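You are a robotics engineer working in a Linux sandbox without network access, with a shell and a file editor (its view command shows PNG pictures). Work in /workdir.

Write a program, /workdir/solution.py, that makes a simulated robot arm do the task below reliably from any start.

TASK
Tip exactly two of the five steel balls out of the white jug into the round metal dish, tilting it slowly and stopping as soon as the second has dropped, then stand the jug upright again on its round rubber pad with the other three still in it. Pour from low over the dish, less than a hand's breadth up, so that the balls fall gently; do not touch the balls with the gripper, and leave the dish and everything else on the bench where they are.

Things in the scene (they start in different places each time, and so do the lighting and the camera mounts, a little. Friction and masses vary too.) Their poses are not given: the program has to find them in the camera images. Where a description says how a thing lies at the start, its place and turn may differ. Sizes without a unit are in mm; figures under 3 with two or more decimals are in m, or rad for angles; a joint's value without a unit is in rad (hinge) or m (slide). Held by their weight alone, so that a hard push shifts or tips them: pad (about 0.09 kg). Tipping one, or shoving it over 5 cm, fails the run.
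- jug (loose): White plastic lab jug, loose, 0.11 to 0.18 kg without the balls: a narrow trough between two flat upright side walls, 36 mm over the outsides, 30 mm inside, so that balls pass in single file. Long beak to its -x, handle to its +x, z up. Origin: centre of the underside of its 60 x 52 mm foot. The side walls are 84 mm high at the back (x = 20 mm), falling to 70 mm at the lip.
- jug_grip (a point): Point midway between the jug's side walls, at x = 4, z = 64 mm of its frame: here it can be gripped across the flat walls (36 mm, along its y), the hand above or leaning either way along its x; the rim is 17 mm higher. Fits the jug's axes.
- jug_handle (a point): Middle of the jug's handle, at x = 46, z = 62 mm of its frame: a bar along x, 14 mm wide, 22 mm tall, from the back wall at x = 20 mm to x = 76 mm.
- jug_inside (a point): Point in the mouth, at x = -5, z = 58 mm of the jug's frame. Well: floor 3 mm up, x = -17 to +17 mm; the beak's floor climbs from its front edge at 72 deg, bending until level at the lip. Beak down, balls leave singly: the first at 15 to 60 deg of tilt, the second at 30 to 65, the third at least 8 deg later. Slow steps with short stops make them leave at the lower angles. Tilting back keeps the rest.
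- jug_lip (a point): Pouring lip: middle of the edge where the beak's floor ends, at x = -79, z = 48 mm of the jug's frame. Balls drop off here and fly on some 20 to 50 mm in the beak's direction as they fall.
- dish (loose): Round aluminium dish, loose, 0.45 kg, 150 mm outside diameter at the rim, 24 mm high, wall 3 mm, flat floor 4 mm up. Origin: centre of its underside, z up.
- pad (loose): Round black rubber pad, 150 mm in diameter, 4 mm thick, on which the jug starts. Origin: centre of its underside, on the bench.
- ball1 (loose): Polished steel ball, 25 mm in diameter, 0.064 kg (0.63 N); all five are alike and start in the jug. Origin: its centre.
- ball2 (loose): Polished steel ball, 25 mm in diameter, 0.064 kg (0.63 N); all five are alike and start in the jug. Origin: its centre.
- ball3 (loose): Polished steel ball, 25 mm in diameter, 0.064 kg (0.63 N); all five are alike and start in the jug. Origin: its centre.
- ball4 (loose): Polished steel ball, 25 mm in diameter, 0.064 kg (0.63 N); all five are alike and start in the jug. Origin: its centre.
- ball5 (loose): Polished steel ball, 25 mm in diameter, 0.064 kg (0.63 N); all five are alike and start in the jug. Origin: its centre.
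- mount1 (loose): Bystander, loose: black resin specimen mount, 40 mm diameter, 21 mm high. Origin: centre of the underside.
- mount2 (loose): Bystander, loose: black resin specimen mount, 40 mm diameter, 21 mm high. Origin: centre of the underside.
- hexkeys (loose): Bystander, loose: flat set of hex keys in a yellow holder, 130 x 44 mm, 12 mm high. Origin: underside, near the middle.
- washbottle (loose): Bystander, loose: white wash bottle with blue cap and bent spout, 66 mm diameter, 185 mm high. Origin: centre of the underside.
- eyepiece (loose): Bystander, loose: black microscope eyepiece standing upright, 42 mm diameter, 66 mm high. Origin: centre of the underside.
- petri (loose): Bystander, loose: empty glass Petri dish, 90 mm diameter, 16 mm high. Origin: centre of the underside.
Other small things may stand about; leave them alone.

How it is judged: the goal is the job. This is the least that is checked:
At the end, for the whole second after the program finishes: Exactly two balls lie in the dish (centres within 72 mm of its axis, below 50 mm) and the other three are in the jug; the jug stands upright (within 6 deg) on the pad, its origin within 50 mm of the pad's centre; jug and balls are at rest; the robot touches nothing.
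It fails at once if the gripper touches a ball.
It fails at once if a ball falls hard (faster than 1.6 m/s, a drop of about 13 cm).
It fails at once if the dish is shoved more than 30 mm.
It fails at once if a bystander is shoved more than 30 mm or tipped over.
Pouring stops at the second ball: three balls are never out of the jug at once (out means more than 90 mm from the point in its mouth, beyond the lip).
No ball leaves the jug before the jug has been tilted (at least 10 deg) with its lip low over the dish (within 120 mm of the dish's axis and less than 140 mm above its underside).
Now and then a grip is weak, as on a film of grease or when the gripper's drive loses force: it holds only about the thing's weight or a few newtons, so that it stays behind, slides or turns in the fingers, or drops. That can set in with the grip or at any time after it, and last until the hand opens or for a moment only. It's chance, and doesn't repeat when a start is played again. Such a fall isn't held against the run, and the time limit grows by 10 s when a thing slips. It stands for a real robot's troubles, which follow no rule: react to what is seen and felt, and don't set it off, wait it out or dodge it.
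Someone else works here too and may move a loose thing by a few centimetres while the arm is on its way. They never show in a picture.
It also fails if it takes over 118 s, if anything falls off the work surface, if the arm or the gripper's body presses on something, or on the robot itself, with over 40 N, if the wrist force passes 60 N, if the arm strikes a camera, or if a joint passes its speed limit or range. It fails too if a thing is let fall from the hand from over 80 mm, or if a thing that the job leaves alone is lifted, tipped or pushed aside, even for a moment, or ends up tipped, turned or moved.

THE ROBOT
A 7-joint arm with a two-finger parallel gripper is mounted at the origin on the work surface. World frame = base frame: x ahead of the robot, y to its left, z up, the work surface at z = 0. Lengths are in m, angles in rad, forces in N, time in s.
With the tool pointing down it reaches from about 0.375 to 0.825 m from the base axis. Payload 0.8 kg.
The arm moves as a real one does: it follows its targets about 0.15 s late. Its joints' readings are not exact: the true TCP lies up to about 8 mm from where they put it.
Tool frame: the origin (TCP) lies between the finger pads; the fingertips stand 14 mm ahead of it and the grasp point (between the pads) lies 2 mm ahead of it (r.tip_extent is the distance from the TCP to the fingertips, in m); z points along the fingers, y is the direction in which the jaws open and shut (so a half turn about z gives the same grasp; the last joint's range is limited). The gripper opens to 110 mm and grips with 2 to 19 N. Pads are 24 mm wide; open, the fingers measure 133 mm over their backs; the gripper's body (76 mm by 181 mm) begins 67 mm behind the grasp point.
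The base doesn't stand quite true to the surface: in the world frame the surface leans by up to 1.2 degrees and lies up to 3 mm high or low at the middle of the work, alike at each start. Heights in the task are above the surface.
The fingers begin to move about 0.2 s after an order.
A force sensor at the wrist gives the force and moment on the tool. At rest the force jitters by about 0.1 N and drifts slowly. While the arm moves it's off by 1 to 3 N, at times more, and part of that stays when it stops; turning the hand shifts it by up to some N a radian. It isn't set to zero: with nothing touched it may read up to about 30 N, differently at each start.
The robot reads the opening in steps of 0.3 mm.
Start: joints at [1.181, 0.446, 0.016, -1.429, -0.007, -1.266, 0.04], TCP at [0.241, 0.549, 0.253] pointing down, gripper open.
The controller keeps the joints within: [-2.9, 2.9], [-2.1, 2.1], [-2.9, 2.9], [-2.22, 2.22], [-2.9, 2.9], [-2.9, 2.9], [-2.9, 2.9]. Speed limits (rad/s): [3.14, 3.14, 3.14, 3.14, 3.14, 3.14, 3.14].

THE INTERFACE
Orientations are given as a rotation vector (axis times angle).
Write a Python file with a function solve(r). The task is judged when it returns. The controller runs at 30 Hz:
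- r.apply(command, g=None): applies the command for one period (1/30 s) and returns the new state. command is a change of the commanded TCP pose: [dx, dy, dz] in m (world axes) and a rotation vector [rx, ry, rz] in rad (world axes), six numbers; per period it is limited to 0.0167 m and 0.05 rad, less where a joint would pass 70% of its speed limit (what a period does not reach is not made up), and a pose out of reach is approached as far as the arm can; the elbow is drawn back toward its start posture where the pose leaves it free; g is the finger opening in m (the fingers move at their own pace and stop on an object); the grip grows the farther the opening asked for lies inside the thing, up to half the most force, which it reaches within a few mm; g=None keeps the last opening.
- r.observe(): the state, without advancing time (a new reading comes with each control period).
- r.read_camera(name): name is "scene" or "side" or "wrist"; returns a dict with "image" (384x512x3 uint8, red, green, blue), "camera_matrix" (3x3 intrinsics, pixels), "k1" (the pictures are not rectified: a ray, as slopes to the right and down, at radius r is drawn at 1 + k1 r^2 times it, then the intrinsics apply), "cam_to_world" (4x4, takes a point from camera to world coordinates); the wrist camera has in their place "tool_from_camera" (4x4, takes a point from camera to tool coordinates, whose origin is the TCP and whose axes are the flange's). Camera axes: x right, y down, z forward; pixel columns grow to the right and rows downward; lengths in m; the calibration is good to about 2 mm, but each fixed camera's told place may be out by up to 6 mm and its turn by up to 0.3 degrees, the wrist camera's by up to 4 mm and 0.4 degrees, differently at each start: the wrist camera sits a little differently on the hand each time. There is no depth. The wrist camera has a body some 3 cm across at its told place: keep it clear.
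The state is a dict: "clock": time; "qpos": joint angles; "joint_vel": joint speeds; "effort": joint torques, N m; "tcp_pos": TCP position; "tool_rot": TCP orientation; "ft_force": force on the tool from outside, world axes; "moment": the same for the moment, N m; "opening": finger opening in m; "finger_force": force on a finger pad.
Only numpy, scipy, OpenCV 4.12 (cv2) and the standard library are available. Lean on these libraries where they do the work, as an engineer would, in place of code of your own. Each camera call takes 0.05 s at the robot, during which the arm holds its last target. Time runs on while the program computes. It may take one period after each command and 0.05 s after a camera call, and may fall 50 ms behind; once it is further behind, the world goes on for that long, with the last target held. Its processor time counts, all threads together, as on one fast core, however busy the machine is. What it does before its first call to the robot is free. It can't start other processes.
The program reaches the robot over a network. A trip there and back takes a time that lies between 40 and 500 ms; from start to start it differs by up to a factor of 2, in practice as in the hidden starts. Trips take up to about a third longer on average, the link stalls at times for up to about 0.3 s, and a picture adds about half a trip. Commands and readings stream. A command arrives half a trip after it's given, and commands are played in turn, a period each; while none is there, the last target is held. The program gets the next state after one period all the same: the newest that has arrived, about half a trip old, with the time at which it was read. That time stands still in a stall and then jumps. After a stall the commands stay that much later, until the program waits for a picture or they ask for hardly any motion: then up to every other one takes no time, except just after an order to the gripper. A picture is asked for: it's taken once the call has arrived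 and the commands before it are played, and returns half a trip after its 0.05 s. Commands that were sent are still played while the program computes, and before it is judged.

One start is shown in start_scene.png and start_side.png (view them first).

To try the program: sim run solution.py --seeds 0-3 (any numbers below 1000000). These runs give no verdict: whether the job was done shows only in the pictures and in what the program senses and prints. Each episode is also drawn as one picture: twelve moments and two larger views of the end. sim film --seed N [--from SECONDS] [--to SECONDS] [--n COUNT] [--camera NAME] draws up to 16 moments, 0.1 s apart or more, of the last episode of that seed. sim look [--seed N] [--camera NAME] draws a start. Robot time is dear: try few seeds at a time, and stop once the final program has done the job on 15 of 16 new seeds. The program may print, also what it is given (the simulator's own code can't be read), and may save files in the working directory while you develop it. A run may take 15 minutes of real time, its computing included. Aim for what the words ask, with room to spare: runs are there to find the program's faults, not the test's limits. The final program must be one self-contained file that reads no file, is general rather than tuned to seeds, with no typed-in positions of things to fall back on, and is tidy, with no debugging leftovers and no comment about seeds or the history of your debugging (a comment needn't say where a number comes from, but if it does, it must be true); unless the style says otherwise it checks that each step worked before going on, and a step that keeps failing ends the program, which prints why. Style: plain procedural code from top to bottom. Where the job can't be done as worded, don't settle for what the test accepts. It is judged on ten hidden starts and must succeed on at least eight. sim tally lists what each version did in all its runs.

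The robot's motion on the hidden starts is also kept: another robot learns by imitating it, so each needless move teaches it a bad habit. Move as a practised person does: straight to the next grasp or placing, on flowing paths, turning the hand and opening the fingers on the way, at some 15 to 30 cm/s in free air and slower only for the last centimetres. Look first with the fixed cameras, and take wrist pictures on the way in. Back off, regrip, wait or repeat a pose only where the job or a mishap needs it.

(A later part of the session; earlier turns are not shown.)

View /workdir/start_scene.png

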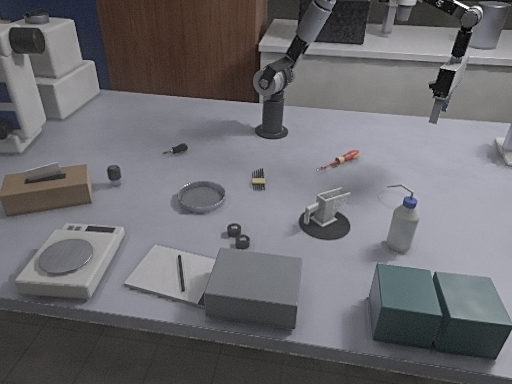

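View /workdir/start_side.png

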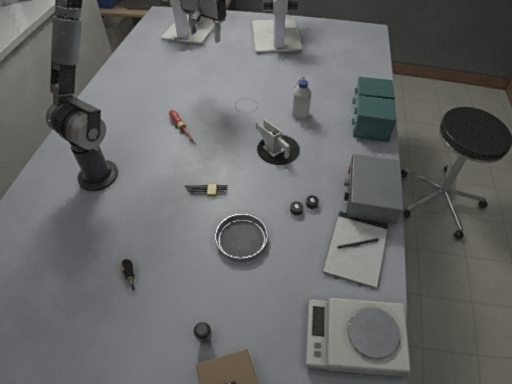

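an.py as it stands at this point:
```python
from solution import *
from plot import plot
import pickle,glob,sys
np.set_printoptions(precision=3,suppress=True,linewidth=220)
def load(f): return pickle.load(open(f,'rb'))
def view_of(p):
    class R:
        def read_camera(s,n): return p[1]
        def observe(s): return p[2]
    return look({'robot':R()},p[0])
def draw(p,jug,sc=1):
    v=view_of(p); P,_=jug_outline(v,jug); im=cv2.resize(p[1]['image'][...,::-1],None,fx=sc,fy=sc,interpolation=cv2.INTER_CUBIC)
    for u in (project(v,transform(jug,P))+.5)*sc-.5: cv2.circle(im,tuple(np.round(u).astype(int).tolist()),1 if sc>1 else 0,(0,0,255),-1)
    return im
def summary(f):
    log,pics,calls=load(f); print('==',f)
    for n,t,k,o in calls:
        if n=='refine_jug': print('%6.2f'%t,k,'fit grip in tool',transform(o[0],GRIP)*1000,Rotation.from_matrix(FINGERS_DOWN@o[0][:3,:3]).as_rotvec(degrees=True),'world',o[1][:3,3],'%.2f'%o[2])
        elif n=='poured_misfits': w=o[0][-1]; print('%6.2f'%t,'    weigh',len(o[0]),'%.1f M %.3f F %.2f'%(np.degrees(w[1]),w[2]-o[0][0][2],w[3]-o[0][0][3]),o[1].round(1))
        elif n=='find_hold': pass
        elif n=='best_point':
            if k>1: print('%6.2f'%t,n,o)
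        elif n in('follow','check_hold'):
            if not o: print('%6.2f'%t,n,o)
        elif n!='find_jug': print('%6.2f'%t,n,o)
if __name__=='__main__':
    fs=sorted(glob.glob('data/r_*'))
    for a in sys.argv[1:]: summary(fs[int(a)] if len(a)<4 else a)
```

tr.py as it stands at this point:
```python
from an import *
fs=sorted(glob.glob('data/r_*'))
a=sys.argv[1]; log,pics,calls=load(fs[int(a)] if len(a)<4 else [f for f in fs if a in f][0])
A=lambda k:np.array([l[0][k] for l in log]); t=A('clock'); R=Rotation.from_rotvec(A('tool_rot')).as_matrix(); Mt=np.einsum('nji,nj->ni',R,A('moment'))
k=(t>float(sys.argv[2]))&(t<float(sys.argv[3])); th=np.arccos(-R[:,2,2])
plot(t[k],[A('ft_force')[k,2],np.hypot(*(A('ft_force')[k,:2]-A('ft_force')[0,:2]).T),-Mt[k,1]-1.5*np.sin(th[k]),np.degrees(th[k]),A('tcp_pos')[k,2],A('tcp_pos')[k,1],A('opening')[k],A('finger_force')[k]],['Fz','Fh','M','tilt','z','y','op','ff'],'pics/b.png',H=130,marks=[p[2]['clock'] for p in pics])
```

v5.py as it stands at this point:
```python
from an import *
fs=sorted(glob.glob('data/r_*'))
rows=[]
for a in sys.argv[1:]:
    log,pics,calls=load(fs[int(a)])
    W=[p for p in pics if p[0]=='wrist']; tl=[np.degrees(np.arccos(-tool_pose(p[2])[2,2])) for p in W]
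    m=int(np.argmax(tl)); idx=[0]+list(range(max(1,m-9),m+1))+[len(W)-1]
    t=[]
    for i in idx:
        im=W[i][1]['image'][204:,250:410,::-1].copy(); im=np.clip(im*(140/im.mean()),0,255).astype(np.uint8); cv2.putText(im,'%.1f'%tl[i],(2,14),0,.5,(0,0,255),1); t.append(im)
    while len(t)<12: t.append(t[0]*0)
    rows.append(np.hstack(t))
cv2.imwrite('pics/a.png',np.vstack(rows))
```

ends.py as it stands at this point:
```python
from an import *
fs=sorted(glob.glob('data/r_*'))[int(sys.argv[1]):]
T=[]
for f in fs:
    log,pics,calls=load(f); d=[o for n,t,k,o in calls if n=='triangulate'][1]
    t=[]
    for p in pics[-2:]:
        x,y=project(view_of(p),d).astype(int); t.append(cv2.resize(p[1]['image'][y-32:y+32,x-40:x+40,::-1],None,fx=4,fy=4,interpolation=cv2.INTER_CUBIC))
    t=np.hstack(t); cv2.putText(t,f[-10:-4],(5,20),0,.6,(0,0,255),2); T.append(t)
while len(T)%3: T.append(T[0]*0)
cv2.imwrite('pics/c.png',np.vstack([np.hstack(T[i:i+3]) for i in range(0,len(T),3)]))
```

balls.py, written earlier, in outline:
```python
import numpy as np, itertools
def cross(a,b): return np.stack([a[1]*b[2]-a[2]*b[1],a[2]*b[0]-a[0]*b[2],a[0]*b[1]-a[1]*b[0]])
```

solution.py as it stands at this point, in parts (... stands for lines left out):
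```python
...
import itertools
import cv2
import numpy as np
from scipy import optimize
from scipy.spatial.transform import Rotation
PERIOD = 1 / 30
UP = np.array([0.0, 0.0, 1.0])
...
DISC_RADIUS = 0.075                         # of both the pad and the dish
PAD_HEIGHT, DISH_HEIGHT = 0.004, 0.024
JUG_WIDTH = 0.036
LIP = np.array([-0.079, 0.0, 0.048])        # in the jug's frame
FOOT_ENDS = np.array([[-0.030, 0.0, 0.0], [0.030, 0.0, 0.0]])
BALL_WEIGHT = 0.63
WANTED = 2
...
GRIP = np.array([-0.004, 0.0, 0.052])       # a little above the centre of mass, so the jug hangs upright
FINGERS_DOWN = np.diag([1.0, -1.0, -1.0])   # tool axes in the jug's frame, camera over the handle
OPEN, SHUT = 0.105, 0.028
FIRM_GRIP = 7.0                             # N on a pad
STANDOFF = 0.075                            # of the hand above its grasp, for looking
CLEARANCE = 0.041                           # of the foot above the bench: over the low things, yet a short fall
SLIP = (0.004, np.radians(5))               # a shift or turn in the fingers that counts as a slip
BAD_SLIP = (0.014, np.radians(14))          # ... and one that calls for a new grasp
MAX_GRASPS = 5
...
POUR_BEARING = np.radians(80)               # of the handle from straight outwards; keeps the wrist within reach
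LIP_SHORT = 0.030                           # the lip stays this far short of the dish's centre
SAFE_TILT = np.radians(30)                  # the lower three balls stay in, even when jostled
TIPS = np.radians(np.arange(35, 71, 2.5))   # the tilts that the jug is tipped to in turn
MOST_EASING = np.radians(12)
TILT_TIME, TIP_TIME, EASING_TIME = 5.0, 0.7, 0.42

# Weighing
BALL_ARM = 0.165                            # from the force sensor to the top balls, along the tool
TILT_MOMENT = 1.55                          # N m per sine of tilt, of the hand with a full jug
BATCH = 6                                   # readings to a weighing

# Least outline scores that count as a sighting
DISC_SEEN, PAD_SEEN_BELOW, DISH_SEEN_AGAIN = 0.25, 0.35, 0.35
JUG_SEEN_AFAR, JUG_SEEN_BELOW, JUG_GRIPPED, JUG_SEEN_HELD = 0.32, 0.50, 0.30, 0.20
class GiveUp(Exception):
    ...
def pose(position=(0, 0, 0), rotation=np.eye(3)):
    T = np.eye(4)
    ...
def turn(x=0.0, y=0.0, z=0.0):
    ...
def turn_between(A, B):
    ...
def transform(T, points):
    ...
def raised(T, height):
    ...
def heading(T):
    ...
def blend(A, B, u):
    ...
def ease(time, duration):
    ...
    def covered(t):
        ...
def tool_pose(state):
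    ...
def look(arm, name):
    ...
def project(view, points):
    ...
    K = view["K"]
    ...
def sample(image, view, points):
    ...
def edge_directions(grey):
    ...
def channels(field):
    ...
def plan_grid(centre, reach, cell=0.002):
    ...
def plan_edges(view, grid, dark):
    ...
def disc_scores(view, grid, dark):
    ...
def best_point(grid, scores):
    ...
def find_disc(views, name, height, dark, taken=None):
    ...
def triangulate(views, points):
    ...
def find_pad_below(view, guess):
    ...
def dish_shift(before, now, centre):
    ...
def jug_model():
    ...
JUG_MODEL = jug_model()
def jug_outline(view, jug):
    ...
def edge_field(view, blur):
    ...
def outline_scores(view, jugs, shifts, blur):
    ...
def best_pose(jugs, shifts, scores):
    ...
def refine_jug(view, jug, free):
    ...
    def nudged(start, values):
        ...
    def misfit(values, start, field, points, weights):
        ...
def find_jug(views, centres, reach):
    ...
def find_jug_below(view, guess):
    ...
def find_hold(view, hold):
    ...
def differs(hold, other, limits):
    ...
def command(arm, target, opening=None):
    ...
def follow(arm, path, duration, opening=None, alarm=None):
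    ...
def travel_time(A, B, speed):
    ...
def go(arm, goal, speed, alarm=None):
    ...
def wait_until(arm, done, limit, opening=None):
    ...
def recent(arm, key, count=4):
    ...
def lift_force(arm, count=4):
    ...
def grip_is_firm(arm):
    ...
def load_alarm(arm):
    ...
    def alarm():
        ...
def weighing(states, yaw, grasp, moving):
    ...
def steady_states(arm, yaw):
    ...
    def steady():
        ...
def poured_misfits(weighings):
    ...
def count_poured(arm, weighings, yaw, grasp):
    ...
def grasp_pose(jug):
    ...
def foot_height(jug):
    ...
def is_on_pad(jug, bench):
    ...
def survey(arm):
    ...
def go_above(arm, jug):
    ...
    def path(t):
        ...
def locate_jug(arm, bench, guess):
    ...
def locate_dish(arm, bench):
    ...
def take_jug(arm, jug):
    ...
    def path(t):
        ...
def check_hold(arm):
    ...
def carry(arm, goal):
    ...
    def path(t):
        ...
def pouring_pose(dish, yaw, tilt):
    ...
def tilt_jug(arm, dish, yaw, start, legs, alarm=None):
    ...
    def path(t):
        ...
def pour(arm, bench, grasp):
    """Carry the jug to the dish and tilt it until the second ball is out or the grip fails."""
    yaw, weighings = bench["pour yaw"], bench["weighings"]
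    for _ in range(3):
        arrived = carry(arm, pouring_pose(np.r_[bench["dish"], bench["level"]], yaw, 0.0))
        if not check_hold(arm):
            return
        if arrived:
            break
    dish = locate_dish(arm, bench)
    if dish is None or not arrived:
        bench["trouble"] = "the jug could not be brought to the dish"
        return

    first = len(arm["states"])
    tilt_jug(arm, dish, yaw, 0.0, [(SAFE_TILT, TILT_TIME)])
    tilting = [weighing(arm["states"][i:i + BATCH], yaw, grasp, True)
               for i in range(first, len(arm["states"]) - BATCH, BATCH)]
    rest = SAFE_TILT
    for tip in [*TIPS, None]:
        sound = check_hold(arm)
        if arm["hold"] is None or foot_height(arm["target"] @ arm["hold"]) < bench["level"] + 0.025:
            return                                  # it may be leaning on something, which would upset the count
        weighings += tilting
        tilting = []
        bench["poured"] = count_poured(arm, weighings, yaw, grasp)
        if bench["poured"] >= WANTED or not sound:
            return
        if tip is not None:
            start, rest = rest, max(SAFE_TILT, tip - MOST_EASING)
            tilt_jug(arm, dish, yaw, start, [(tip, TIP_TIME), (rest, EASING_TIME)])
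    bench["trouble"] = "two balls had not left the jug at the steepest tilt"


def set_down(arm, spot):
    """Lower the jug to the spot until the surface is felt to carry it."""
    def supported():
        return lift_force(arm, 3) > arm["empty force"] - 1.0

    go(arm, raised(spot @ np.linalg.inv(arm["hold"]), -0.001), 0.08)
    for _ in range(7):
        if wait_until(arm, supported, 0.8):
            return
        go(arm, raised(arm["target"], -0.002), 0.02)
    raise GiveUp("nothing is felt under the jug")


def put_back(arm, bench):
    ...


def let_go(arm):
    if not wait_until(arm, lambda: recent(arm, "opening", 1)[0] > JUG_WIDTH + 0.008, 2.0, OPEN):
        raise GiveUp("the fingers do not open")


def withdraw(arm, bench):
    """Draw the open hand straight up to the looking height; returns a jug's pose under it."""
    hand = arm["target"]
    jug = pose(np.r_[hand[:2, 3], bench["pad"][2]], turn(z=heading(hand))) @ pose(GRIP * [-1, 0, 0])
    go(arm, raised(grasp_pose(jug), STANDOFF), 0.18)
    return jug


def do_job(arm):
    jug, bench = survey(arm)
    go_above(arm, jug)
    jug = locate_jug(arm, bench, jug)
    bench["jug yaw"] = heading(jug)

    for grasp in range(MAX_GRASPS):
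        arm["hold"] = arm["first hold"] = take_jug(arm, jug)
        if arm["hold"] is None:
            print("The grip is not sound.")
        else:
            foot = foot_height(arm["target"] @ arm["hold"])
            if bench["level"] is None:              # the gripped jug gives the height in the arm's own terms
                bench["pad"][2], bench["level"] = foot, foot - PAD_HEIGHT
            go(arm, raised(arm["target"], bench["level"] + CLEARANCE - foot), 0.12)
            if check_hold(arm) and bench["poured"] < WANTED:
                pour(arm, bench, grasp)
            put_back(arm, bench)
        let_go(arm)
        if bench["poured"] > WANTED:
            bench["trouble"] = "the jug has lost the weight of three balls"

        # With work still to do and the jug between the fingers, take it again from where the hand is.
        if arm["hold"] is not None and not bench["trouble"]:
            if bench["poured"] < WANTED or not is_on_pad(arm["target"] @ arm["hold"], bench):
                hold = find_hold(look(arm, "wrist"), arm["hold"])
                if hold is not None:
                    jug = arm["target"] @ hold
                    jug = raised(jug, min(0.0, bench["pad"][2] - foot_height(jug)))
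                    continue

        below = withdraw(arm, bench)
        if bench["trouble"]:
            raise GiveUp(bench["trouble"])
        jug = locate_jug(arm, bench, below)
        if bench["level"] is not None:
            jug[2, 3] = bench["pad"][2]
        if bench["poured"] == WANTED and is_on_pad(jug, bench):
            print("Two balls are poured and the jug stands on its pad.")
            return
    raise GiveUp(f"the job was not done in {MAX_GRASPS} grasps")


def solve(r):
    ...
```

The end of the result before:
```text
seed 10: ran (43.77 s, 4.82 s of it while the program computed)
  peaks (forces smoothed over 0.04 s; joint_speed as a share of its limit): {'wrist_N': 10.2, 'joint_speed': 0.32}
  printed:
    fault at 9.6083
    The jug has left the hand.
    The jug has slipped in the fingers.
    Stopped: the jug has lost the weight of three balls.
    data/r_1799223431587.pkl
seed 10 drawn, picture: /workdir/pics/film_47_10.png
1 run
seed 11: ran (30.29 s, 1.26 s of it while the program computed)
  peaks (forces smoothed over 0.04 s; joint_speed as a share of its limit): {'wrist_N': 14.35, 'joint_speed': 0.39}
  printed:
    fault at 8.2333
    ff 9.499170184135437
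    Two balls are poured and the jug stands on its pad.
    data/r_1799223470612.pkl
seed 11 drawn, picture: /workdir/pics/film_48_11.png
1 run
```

```bash
cd /workdir; python3 an.py data/r_1799223431587.pkl;  python3 an.py data/r_1799223470612.pkl | grep weigh; python3 tr.py 431587 6 44; python3 v5.py 17; python3 ends.py 17
```

View /workdir/pics/film_47_10.png

View /workdir/pics/b.png

View /workdir/pics/a.png

```text
== data/r_1799223431587.pkl
  0.85 triangulate [ 0.533 -0.157  0.008]
  0.85 triangulate [0.498 0.254 0.017]
  5.18 find_pad_below [ 0.541 -0.155  0.008]
  5.18 2 fit grip in tool [ 6.029 -2.427 72.119] [-0.025  0.102 -0.387] world [ 0.536 -0.137  0.008] 0.73
  7.67 3 fit grip in tool [-5.041 -3.367 -0.195] [0.    0.    0.418] world [ 0.532 -0.132  0.009] 0.44
  8.73 4 fit grip in tool [-5.454 -3.364  1.676] [ 0.006 -1.653  0.417] world [ 0.532 -0.132  0.044] 0.44
 10.24 follow False
 10.67 5 fit grip in tool [ -7.902  -3.346 -11.11 ] [ 0.009 -2.606  0.417] world [0.564 0.148 0.062] 0.04
 10.80 5 fit grip in tool [-34.41   -3.153  57.639] [-0.179 49.033  0.392] world [0.52  0.201 0.007] 0.12
 10.80 check_hold False
 11.35 let_go None
 12.60 find_pad_below None
 12.60 6 fit grip in tool [-27.253  -2.419  75.113] [0.016 0.075 9.597] world [0.547 0.166 0.008] 0.06
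 13.10 6 fit grip in tool [10.956 74.801 75.177] [ 0.017  0.075 10.313] world [0.512 0.087 0.008] 0.26
 18.39 find_pad_below None
 18.39 9 fit grip in tool [-0.82   0.027 76.62 ] [-0.077  0.167  5.118] world [0.555 0.044 0.008] 0.57
 20.77 10 fit grip in tool [-2.405 -2.965  6.805] [0.   0.   0.37] world [0.555 0.046 0.002] 0.46
 21.84 11 fit grip in tool [ 1.616 -2.991 19.394] [ 0.001 -0.414  0.37 ] world [0.559 0.047 0.032] 0.51
 23.35 12 fit grip in tool [ 1.903 -2.992 18.644] [ 0.001 -0.391  0.37 ] world [0.565 0.166 0.049] 0.52
 23.76 dish_shift (array([0., 0., 0.]), np.float32(0.5115348))
 29.37 14 fit grip in tool [ 1.998 -2.993 18.594] [ 0.   -0.02  0.37] world [0.572 0.157 0.062] 0.41
 29.62     weigh 23 29.7 M 0.165 F -0.05 [ 16.7  35.   62.5 124.7]
 31.18 15 fit grip in tool [ 1.965 -2.993 18.599] [ 0.    -0.062  0.37 ] world [0.569 0.153 0.06 ] 0.42
 31.45     weigh 24 29.7 M 0.152 F -0.06 [ 19.4  37.3  64.5 126.2]
 32.95 16 fit grip in tool [ 1.984 -2.993 18.618] [ 0.    -0.069  0.37 ] world [0.569 0.151 0.06 ] 0.43
 33.23     weigh 25 29.8 M 0.106 F 0.63 [84.2 23.8 41.5 92.7]
 34.74 17 fit grip in tool [ 1.8   -2.992 18.731] [-0.001  0.216  0.37 ] world [0.569 0.151 0.06 ] 0.40
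 35.01     weigh 26 29.9 M -0.003 F 2.13 [575.2 299.3 135.   39.2]
 37.99 18 fit grip in tool [ 1.664 -2.991 19.197] [ 0.001 -0.381  0.37 ] world [ 0.543 -0.153  0.048] 0.53
 38.06 find_pad_below [ 0.533 -0.157  0.014]
 40.28 set_down None
 40.88 let_go None
 18.90     weigh 24 30.1 M -0.066 F -0.22 [ 13.6  31.1  65.8 124.9]
 20.86     weigh 25 30.1 M -0.180 F 1.30 [301.3 111.7  27.6  45.6]
```

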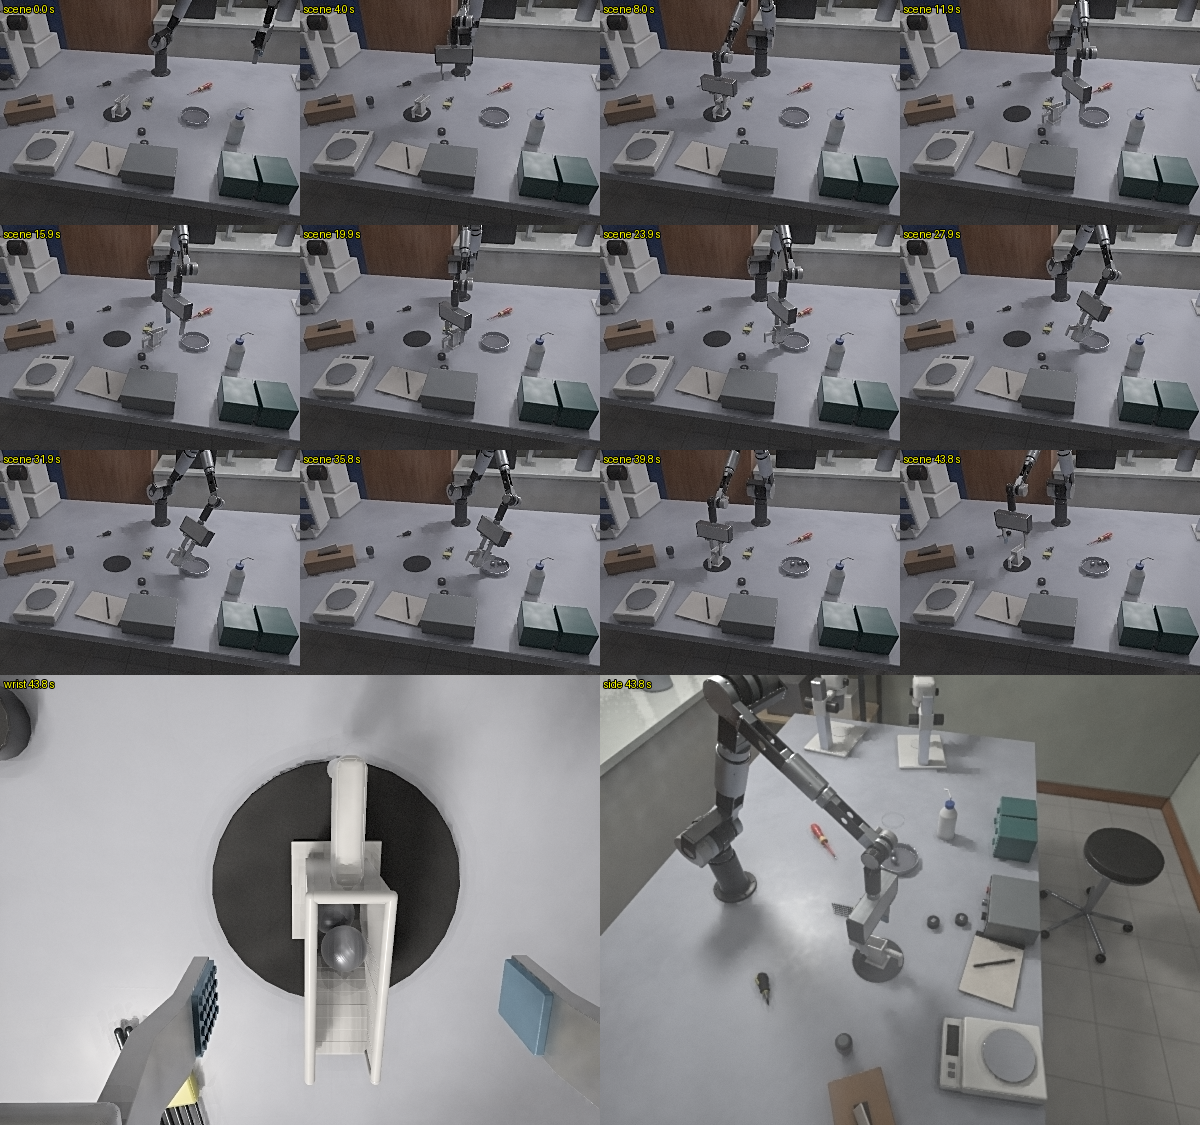

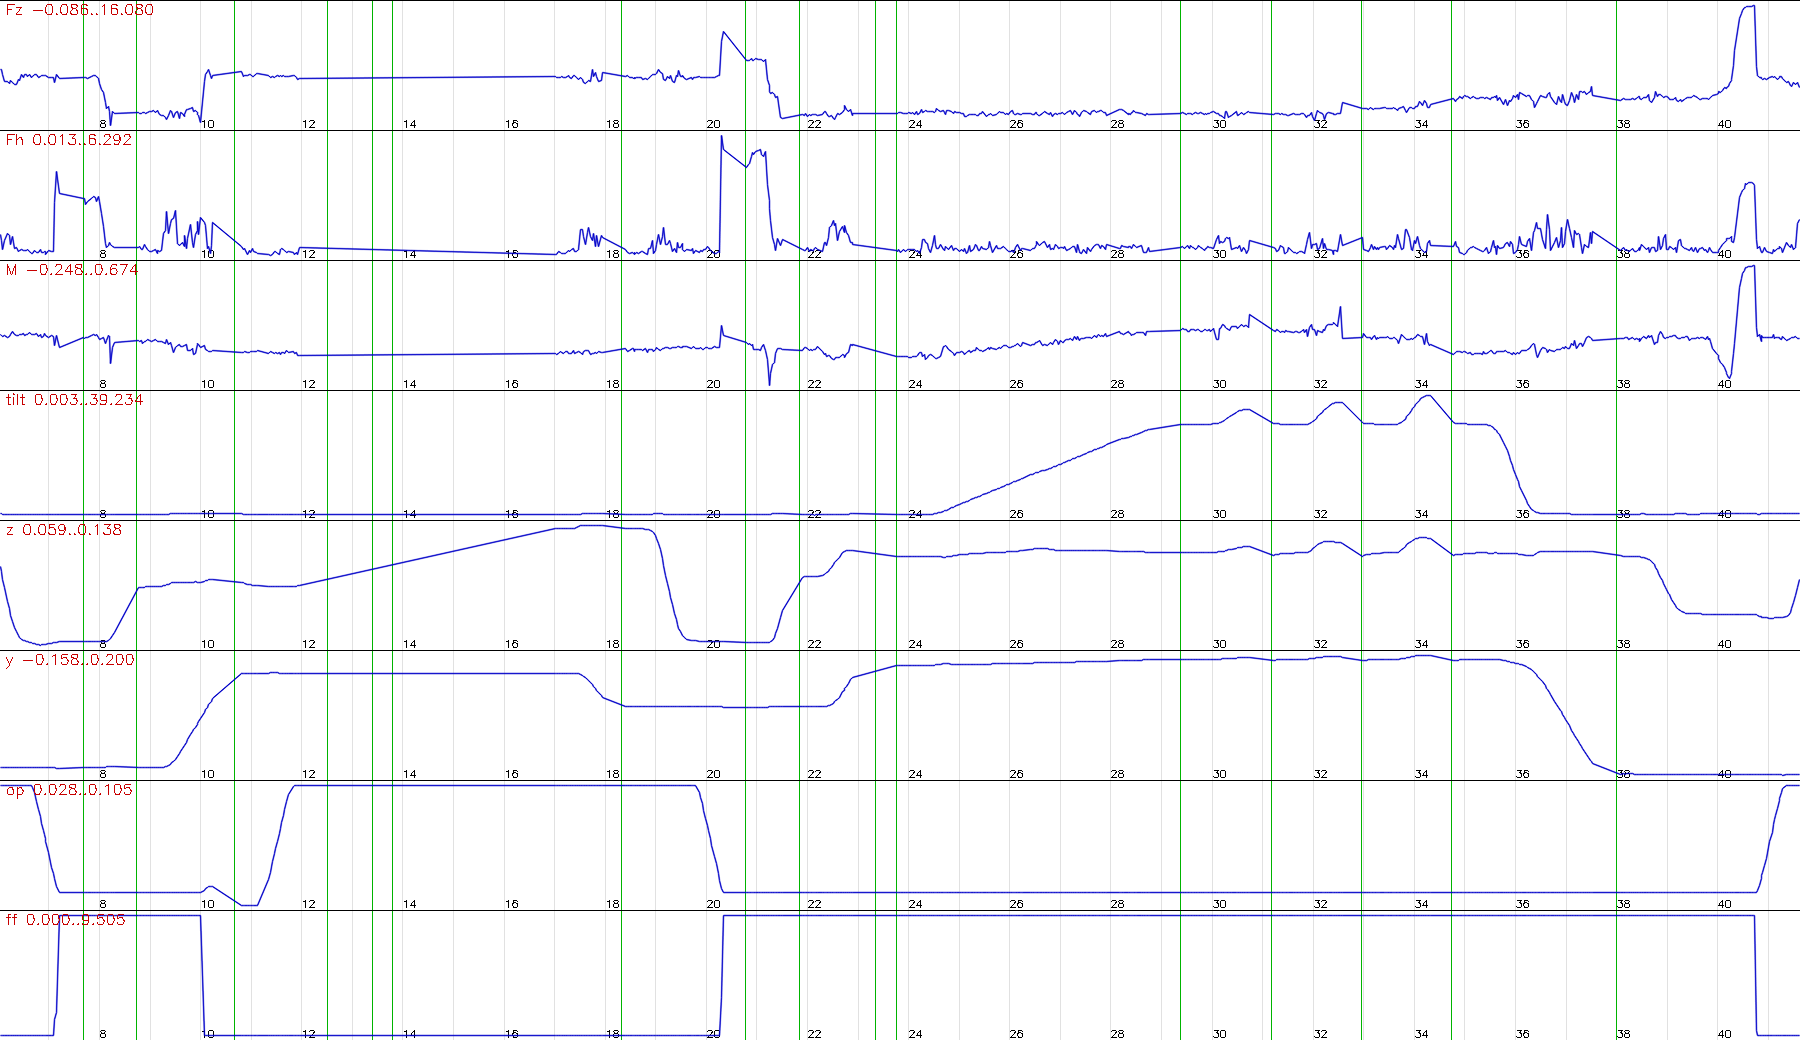

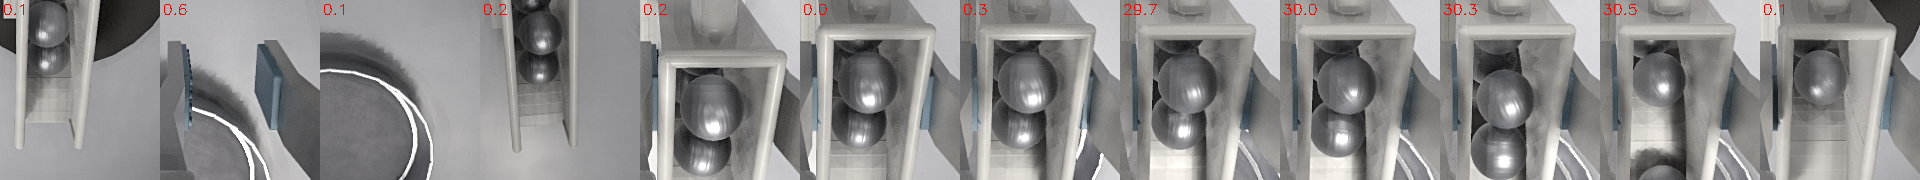

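```bash
cd /workdir; sim film --seed 10 --from 32.1 --to 33.0 --n 10 --camera wrist; sim film --seed 10 --from 34.0 --to 34.9 --n 10 --camera wrist; ls -t pics | head -3; cat > v9.py <<'E'
from an import *
log,pics,calls=load('data/r_1799223431587.pkl'); fit={k:o[1] for n,t,k,o in calls[::-1] if n=='refine_jug'}
ims=[]
for k in(12,15,16,17,18):
    v=view_of(pics[k]); im=cv2.resize(pics[k][1]['image'][...,::-1],None,fx=3,fy=3,interpolation=cv2.INTER_CUBIC)
    cs=cv2.HoughCircles(cv2.GaussianBlur(np.clip((v['grey']-3.5)*120,0,255).astype(np.uint8),(0,0),.8),cv2.HOUGH_GRADIENT_ALT,1,15,param1=40,param2=.6,minRadius=22,maxRadius=40)
    for u,w,r in (cs[0] if cs is not None else []):
        d=np.array([(u-v['K'][0,2])/v['K'][0,0],(w-v['K'][1,2])/v['K'][0,0],1]); z=.0125*v['K'][0,0]/r*np.sqrt(np.linalg.norm(d))*.985
        print(k,u,w,r,transform(np.linalg.inv(fit[k])@v['camera'],d*z)*1000)
    ims.append(im[700:,800:1180])
cv2.imwrite('pics/a.png',np.hstack(ims))
import os
fs=sorted(glob.glob('pics/part_*_10.png'),key=os.path.getmtime)[-2:]; rows=[]
for f in fs:
    im=cv2.imread(f); print(im.shape); h,w=225,300
    rows.append(np.hstack([cv2.resize(im[i//4*h+125:i//4*h+h,i%4*w+155:i%4*w+230],None,fx=2.5,fy=2.5,interpolation=cv2.INTER_CUBIC) for i in range(10)]))
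cv2.imwrite('pics/b.png',np.vstack(rows))
E
python3 v9.py
```

View /workdir/pics/a.png

View /workdir/pics/b.png

```text
picture: /workdir/pics/part_2_10.png
picture: /workdir/pics/part_3_10.png
part_3_10.png
part_2_10.png
c.png
12 237.0 306.0 34.01161 [-12.741  30.233  74.647]
12 318.0 286.0 31.319378 [-12.259  -1.529  61.099]
12 228.0 342.0 35.065826 [-23.824  33.438  80.622]
12 332.0 213.0 29.909534 [13.67  -8.428 46.959]
12 307.0 324.0 28.479074 [-37.483   0.857  49.644]
12 320.0 186.0 27.477001 [20.595 -5.701 29.772]
15 307.0 331.0 30.668428 [-32.975   2.339  61.178]
15 317.0 287.0 29.571709 [-17.575  -2.498  52.412]
15 290.0 6.0 24.844028 [103.339   5.025 -23.709]
16 312.0 354.0 29.925167 [-45.99   -0.421  58.834]
16 319.0 302.0 29.061646 [-25.752  -3.866  50.788]
16 324.0 188.0 28.515453 [21.509 -6.443 36.497]
16 290.0 11.0 34.142704 [92.009  9.7   40.364]
16 301.0 256.0 27.913237 [-8.593  3.31  40.856]
17 405.0 343.0 30.048403 [-43.204 -41.177  55.197]
17 286.0 206.0 35.552727 [25.211 12.531 73.182]
17 307.0 283.0 27.412329 [-22.129   0.184  40.106]
17 288.0 13.0 25.38018 [ 99.584   6.478 -16.433]
18 310.0 282.0 27.791912 [-20.45   -0.874  42.893]
18 369.0 139.0 32.73926 [ 45.256 -20.572  51.4  ]
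(675, 1200, 3)
(675, 1200, 3)
```

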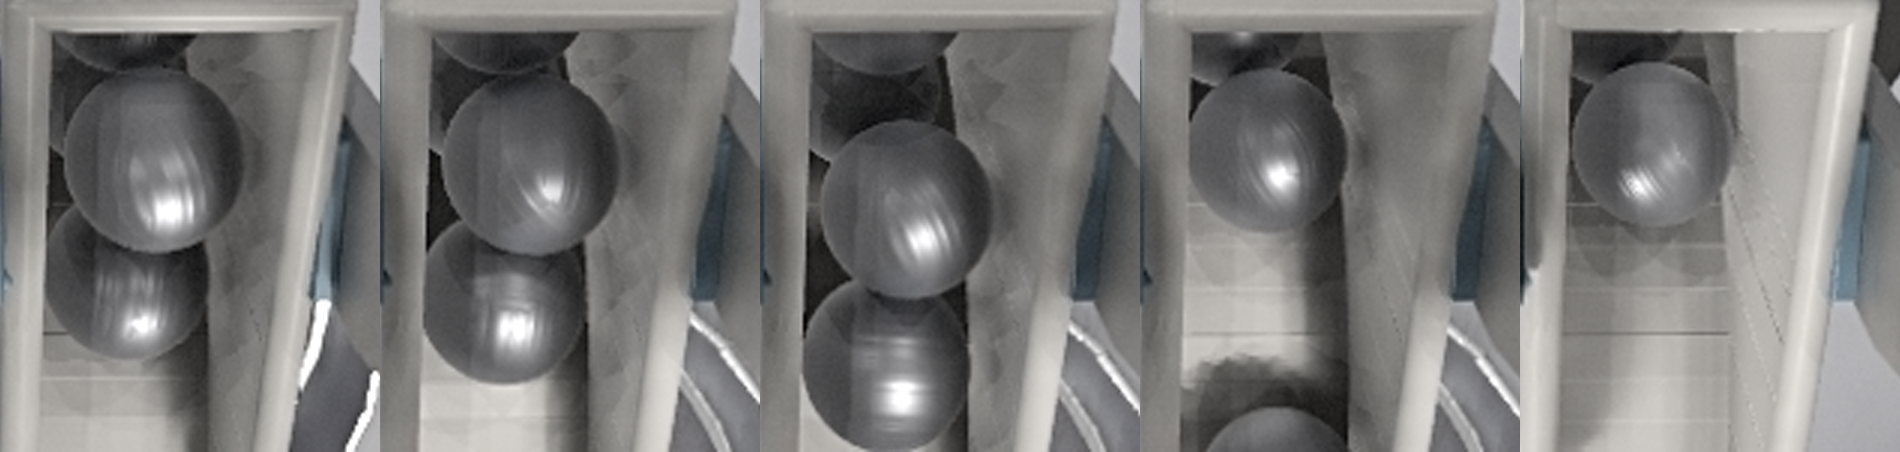

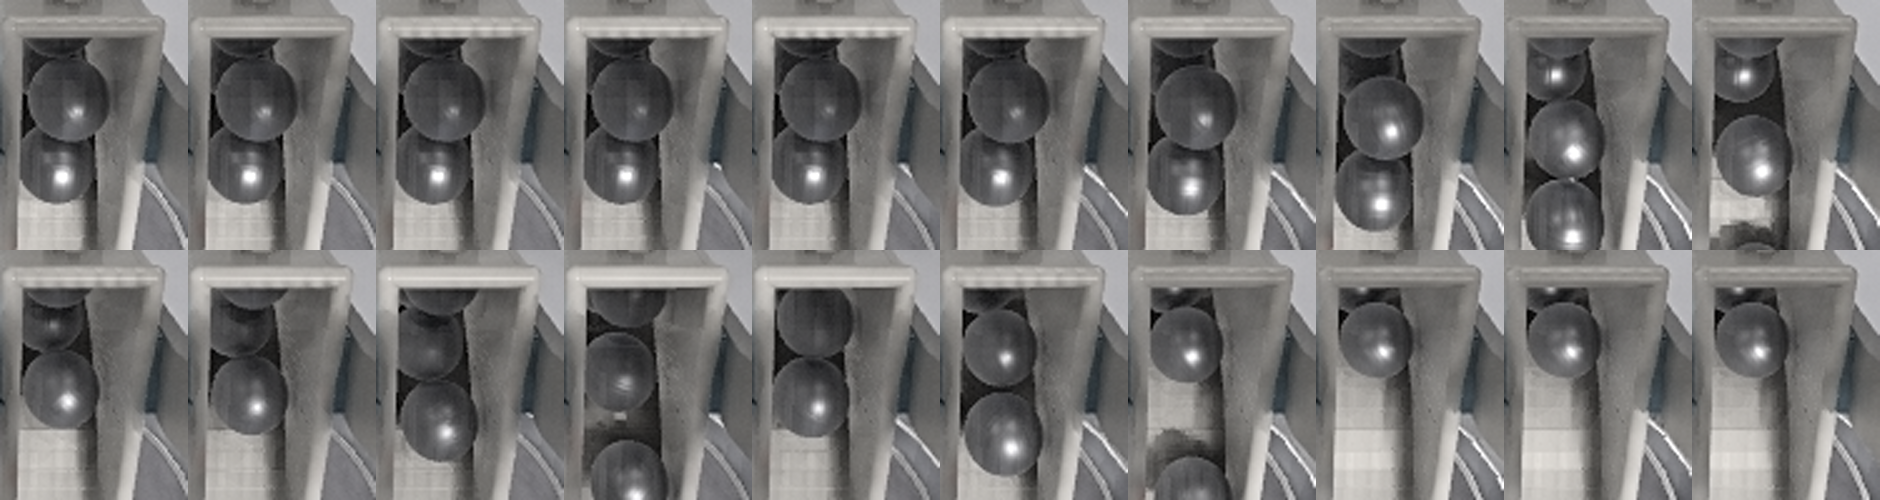

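```bash
cd /workdir; cat > b4.py <<'E'
import os,sys; os.environ['OPENBLAS_NUM_THREADS']='1'
from balls import *
from multiprocessing import Pool
np.set_printoptions(precision=1,suppress=True,linewidth=200)
def ease(u): u=np.clip(u,0,1); return u-np.sin(2*np.pi*u)/(2*np.pi)
def job(kw):
    p=dict(first=35,step=2.5,up=.7,down=.42,dwell=0,base=30,most=12,re=None,step2=2.5,base2=30,most2=12,up2=.7,down2=.42,B=500,T=24,seed=3); p.update(kw); B=p['B']; C=max(p['up']+p['down']+p['dwell'],p['up2']+p['down2'])+.7
    S=dict(k=-1,rest=np.full(B,float(min(p['base'],30))),peak=np.full(B,p['first']-p['step'],float),split=np.zeros(B,bool),done=np.zeros(B,bool),n=np.zeros(B),pk=np.zeros(B))
    def prof(t,out):
        if t<3: return np.interp(t,[0,.6,2.6],[0,0,min(p['base'],30)])
        k=int((t-3)/C); u=t-3-k*C
        if k>S['k']:
            S['k']=k; n=(out<t-.15).sum(0); new=(n==1)&~S['split']; S['split']|=new; S['done']|=n>=2; S['n']+=~S['done']
            sp=S['split']; S['peak']=S['peak']+np.where(sp,p['step2'],p['step'])
            if p['re']: S['peak']=np.where(new,p['re'],S['peak'])
            S['from']=S['rest']; S['rest']=np.where(sp,np.maximum(p['base2'],S['peak']-p['most2']),np.maximum(p['base'],S['peak']-p['most'])); S['rest']=np.minimum(S['rest'],S['peak'])
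            S['pk']=np.where(S['done'],S['pk'],S['peak'])
            S['peak']=np.where(S['done'],S['from'],S['peak']); S['rest']=np.where(S['done'],np.minimum(S['from'],20),S['rest'])
        up=np.where(S['split'],p['up2'],p['up']); dn=np.where(S['split'],p['down2'],p['down']); dw=np.where(S['split'],0,p['dwell'])
        return S['from']+(S['peak']-S['from'])*ease(u/up)+(S['rest']-S['peak'])*ease((u-up-dw)/dn)
    t,an,mu,mur,x0=run(prof,p['T'],B,p['seed'],mu=(.2,.7),mur=(0,4e-4),chat=(0,.8))
    bad=np.isfinite(t[2]); sp=S['split']
    return '%s third %.3f (pair %d, split %d of %d) not2 %d rocks %s splitpeak %s'%(kw,bad.mean(),(bad&~sp).sum(),(bad&sp).sum(),sp.sum(),(~np.isfinite(t[1])).sum(),np.percentile(S['n'],[50,90]),np.percentile(S['pk'][sp],[10,50,90]) if sp.any() else '')
if __name__=='__main__':
  for l in Pool(4).imap(job,eval(sys.argv[1])): print(l,flush=True)
E
time python3 b4.py "[dict(first=32.5,most=0,T=14),dict(),dict(base=31),dict(base=32),dict(base=33),dict(base=34),dict(base=32,step=1.5,first=34),dict(base=32,up=.45,down=.3),dict(base=27),dict(base=27,re=35,T=30),dict(base=27,re=35,step2=1.5,base2=26,most2=15,T=34),dict(base=27,base2=24,most2=20,up2=.6,down2=.4)]" 2>/dev/null
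```

```text
{'first': 32.5, 'most': 0, 'T': 14} third 0.238 (pair 119, split 0 of 15) not2 0 rocks [3. 4.] splitpeak [35.  37.5 39. ]
{} third 0.082 (pair 38, split 3 of 30) not2 0 rocks [2. 3.] splitpeak [37.5 37.5 40. ]
{'base': 31} third 0.092 (pair 46, split 0 of 14) not2 0 rocks [2. 3.] splitpeak [37.5 37.5 39.2]
{'base': 32} third 0.128 (pair 64, split 0 of 7) not2 0 rocks [2. 3.] splitpeak [37.5 37.5 37.5]
{'base': 33} third 0.148 (pair 74, split 0 of 7) not2 0 rocks [2. 3.] splitpeak [37.5 37.5 37.5]
{'base': 34} third 0.168 (pair 84, split 0 of 7) not2 0 rocks [2. 3.] splitpeak [37.5 37.5 37.5]
{'base': 32, 'step': 1.5, 'first': 34} third 0.078 (pair 39, split 0 of 10) not2 0 rocks [2. 4.] splitpeak [37.9 39.  39. ]
{'base': 32, 'up': 0.45, 'down': 0.3} third 0.072 (pair 36, split 0 of 8) not2 0 rocks [2. 3.] splitpeak [37.5 37.5 37.5]
{'base': 27} third 0.044 (pair 17, split 5 of 102) not2 0 rocks [2. 3.] splitpeak [37.5 40.  40. ]
{'base': 27, 're': 35, 'T': 30} third 0.046 (pair 17, split 6 of 102) not2 0 rocks [2. 4.] splitpeak [37.5 40.  40. ]
{'base': 27, 're': 35, 'step2': 1.5, 'base2': 26, 'most2': 15, 'T': 34} third 0.034 (pair 17, split 0 of 102) not2 0 rocks [2. 5.] splitpeak [38.  38.  39.5]
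{'base': 27, 'base2': 24, 'most2': 20, 'up2': 0.6, 'down2': 0.4} third 0.036 (pair 17, split 1 of 102) not2 0 rocks [2. 3.] splitpeak [37.5 40.  40. ]

real	2m51.531s
user	9m36.031s
sys	0m37.300s
```

```bash
cd /workdir; time python3 b4.py "[dict(dict(re=35,step2=1.5,base2=26,most2=15,up2=.5,down2=.35,T=26,B=600),**k) for k in [dict(base=30,up=.5,down=.35),dict(base=28,up=.5,down=.35),dict(base=30,up=.5,down=.35,step=1.5),dict(base=28,up=.5,down=.35,step=1.5),dict(base=28,up=.5,down=.35,step=2),dict(base=28,up=.7,down=.35,step=2),dict(base=28,up=.7,down=.35,step=1.5,first=34),dict(base=30,up=.35,down=.3,step=2),dict(base=26,up=.6,down=.4,step=2,most=15),dict(base=28,up=.5,down=.35,step=2,first=33),dict(base=29,up=.4,down=.3,step=2),dict(base=28,up=.5,down=.35,step=2,re=None,step2=2,base2=25)]]" 2>/dev/null | sed "s/'re': 35, 'step2': 1.5, 'base2': 26, 'most2': 15, 'up2': 0.5, 'down2': 0.35, 'T': 26, 'B': 600,//"
```

```text
{ 'base': 30, 'up': 0.5, 'down': 0.35} third 0.017 (pair 10, split 0 of 93) not2 0 rocks [2. 3.] splitpeak [35.  38.  39.5]
{ 'base': 28, 'up': 0.5, 'down': 0.35} third 0.007 (pair 4, split 0 of 208) not2 0 rocks [2. 6.] splitpeak [35.  39.5 39.5]
{ 'base': 30, 'up': 0.5, 'down': 0.35, 'step': 1.5} third 0.018 (pair 11, split 0 of 118) not2 0 rocks [2. 4.] splitpeak [35.  35.  39.5]
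{ 'base': 28, 'up': 0.5, 'down': 0.35, 'step': 1.5} third 0.005 (pair 3, split 0 of 229) not2 0 rocks [3. 7.] splitpeak [35.  39.5 39.5]
{ 'base': 28, 'up': 0.5, 'down': 0.35, 'step': 2} third 0.008 (pair 5, split 0 of 239) not2 0 rocks [3. 6.] splitpeak [35.  39.5 39.5]
{ 'base': 28, 'up': 0.7, 'down': 0.35, 'step': 2} third 0.028 (pair 17, split 0 of 180) not2 0 rocks [2. 6.] splitpeak [38.  39.5 39.5]
{ 'base': 28, 'up': 0.7, 'down': 0.35, 'step': 1.5, 'first': 34} third 0.018 (pair 11, split 0 of 220) not2 0 rocks [4. 7.] splitpeak [38.  39.5 39.5]
{ 'base': 30, 'up': 0.35, 'down': 0.3, 'step': 2} third 0.008 (pair 5, split 0 of 127) not2 0 rocks [2. 4.] splitpeak [35.  38.  39.5]
{ 'base': 26, 'up': 0.6, 'down': 0.4, 'step': 2, 'most': 15} third 0.018 (pair 11, split 0 of 269) not2 0 rocks [3. 7.] splitpeak [38.  39.5 39.5]
{ 'base': 28, 'up': 0.5, 'down': 0.35, 'step': 2, 'first': 33} third 0.007 (pair 4, split 0 of 288) not2 0 rocks [4. 7.] splitpeak [35.  39.5 39.5]
{ 'base': 29, 'up': 0.4, 'down': 0.3, 'step': 2} third 0.005 (pair 3, split 0 of 212) not2 0 rocks [2. 5.] splitpeak [35.  38.  39.5]
{'re': None, 'step2': 2, 'base2': 25, 'most2': 15, 'up2': 0.5, 'down2': 0.35, 'T': 26, 'B': 600, 'base': 28, 'up': 0.5, 'down': 0.35, 'step': 2} third 0.008 (pair 5, split 0 of 239) not2 0 rocks [3. 4.] splitpeak [39. 39. 41.]

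real	3m15.865s
user	12m0.729s
sys	0m45.559s
```

```bash
cd /workdir; python3 - <<'E'
s=open('solution.py').read()
def rep(a,b):
    global s
    assert s.count(a)==1,(s.count(a),a); s=s.replace(a,b)
def between(a,b,new):
    global s
    i=s.index(a); j=s.index(b,i) if b else len(s); s=s[:i]+new+s[j:]
between('TIPS = np','\n# Weighing','''FIRST_TIP, LAST_TIP = np.radians([35, 70])
TIP_GROWTH = np.radians([2.5, 1.5])         # from tip to tip, with no ball out and with one out
REST_TILT = SAFE_TILT - np.radians([0, 3])  # eased back to after a tip, likewise
MOST_EASING = np.radians(13)
TILT_TIME, TIP_TIME, EASING_TIME = 5.0, 0.5, 0.36
''')
between('    rest = SAFE_TILT\n','def set_down','''    rest, tips_made = SAFE_TILT, [0] * WANTED
    while True:
        sound = check_hold(arm)
        if arm["hold"] is None or foot_height(arm["target"] @ arm["hold"]) < bench["level"] + 0.025:
            return                                  # it may be leaning on something, which would upset the count
        weighings += tilting
        tilting = []
        poured = bench["poured"] = count_poured(arm, weighings, yaw, grasp)
        if poured >= WANTED or not sound:
            return
        tip = FIRST_TIP + tips_made[poured] * TIP_GROWTH[poured]
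        if tip > LAST_TIP:
            bench["trouble"] = "two balls had not left the jug at the steepest tilt"
            return
        start, rest = rest, max(REST_TILT[poured], tip - MOST_EASING)
        tilt_jug(arm, dish, yaw, start, [(tip, TIP_TIME), (rest, EASING_TIME)])
        tips_made[poured] += 1


''')
between('def withdraw','def do_job','''def jug_under(hand, bench):
    """A jug standing right under the hand, at the pad's height."""
    return pose(np.r_[hand[:2, 3], bench["pad"][2]], turn(z=heading(hand))) @ pose(GRIP * [-1, 0, 0])


''')
between('        below = withdraw','        jug = locate_jug(arm, bench, below)','''        below = jug_under(arm["target"], bench)
        go(arm, raised(grasp_pose(below), STANDOFF), 0.18)
        if bench["trouble"]:
            raise GiveUp(bench["trouble"])
        if arm["first hold"] is not None and arm["hold"] is None:       # dropped: look where it was last felt
            last_held = [state for state in arm["states"] if abs(state["opening"] - JUG_WIDTH) < 0.001
                         and state["finger_force"] > 0.5][-1]
            below = jug_under(tool_pose(last_held), bench)
            go_above(arm, below)
''')
open('solution.py','w').write(s)
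E
(cat solution.py; echo "REST_TILT[0]=np.radians(26); MOST_EASING=np.radians(14)"; cat wrap.py) > dev.py; sim run dev.py --seeds 10-15 | grep -v drawn; python3 ends.py 19;  python3 an.py 19 20 21 22 23 24 | grep -E "==|weigh|False|dish_shift"
```

View /workdir/pics/c.png

```text
seed 10: ran (30.81 s, 1.38 s of it while the program computed)
  peaks (forces smoothed over 0.04 s; joint_speed as a share of its limit): {'wrist_N': 7.15, 'joint_speed': 0.32}
  printed:
    Two balls are poured and the jug stands on its pad.
    data/r_1799224071253.pkl
seed 11: ran (32.3 s, 1.37 s of it while the program computed)
  peaks (forces smoothed over 0.04 s; joint_speed as a share of its limit): {'wrist_N': 14.38, 'joint_speed': 0.37}
  printed:
    Two balls are poured and the jug stands on its pad.
    data/r_1799224076306.pkl
seed 12: ran (30.91 s, 1.39 s of it while the program computed)
  peaks (forces smoothed over 0.04 s; joint_speed as a share of its limit): {'wrist_N': 8.15, 'joint_speed': 0.33}
  printed:
    Two balls are poured and the jug stands on its pad.
    data/r_1799224072346.pkl
seed 13: ran (33.51 s, 0.92 s of it while the program computed)
  peaks (forces smoothed over 0.04 s; joint_speed as a share of its limit): {'wrist_N': 10.85, 'joint_speed': 0.29}
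  printed:
    The jug has slipped in the fingers.
    Two balls are poured and the jug stands on its pad.
    data/r_1799224081741.pkl
seed 14: ran (28.63 s, 1.36 s of it while the program computed)
  peaks (forces smoothed over 0.04 s; joint_speed as a share of its limit): {'wrist_N': 13.95, 'joint_speed': 0.46}
  printed:
    Two balls are poured and the jug stands on its pad.
    data/r_1799224110580.pkl
seed 15: ran (28.68 s, 1.19 s of it while the program computed)
  peaks (forces smoothed over 0.04 s; joint_speed as a share of its limit): {'wrist_N': 10.85, 'joint_speed': 0.24}
  printed:
    Two balls are poured and the jug stands on its pad.
    data/r_1799224118467.pkl
6 run
== data/r_1799224071253.pkl
 11.45 dish_shift (array([0., 0., 0.]), np.float32(0.5097423))
 17.34     weigh 24 30.2 M 0.132 F -0.15 [ 26.   49.6  75.7 148.6]
 18.99     weigh 25 26.2 M 0.105 F -0.52 [ 27.8  53.   79.3 155.4]
 20.66     weigh 26 26.2 M 0.105 F -0.20 [ 29.2  53.3  79.7 155.6]
 22.36     weigh 27 26.2 M 0.016 F 1.09 [258.3 101.1  39.   62.2]
== data/r_1799224072346.pkl
 11.48 dish_shift (array([0., 0., 0.]), np.float32(0.781428))
 17.43     weigh 25 30.2 M -0.093 F -0.22 [ 40.3  42.7  51.3 114.3]
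 19.26     weigh 26 26.1 M -0.094 F 0.46 [ 60.5  50.6  58.7 115.4]
 21.12     weigh 27 27.1 M -0.171 F 1.01 [240.9 106.3  63.7  64.5]
== data/r_1799224076306.pkl
 12.79 dish_shift (array([0., 0., 0.]), np.float32(0.5311131))
 18.84     weigh 24 30.1 M -0.063 F -0.18 [ 13.9  33.3  63.6 124.1]
 20.56     weigh 25 26.2 M -0.127 F 0.41 [122.6  35.5  38.1  59.1]
 20.80     weigh 26 26.1 M -0.125 F 0.60 [158.1  40.3  41.3  62.5]
 21.10     weigh 27 26.1 M -0.114 F 0.59 [163.5  40.4  49.1  70.6]
 22.85     weigh 28 27.1 M -0.155 F 1.33 [238.5  83.9  45.7  91.4]
== data/r_1799224081741.pkl
 12.41 dish_shift (array([0., 0., 0.]), np.float32(0.5945185))
 18.27     weigh 24 29.6 M 0.166 F -0.02 [ 33.6  49.9  73.7 143.6]
 19.83     weigh 25 25.7 M 0.154 F -0.04 [ 35.5  51.9  77.8 146.8]
 21.39     weigh 26 25.7 M 0.158 F -0.22 [ 37.6  54.1  82.2 150.4]
 23.41     weigh 27 25.6 M 0.050 F 0.81 [293.3 129.5  57.1  73.1]
== data/r_1799224110580.pkl
 10.58 dish_shift (array([0., 0., 0.]), np.float32(0.73106056))
 16.49     weigh 25 30.1 M -0.070 F -0.32 [ 21.5  40.7  59.  133.5]
 18.12     weigh 26 26.1 M -0.107 F 0.48 [78.1 26.2 45.3 84.1]
 19.83     weigh 27 27.1 M -0.160 F 1.00 [224.5  92.   31.8  70.4]
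== data/r_1799224118467.pkl
 10.68 dish_shift (array([0., 0., 0.]), np.float32(0.7447548))
 16.72     weigh 24 30.1 M 0.029 F 0.11 [ 16.1  30.   53.4 111.5]
 18.40     weigh 25 26.1 M 0.010 F 0.09 [ 21.7  34.3  57.5 115.1]
 19.91     weigh 26 26.2 M -0.055 F 1.38 [183.   60.3  31.7  44.7]
```

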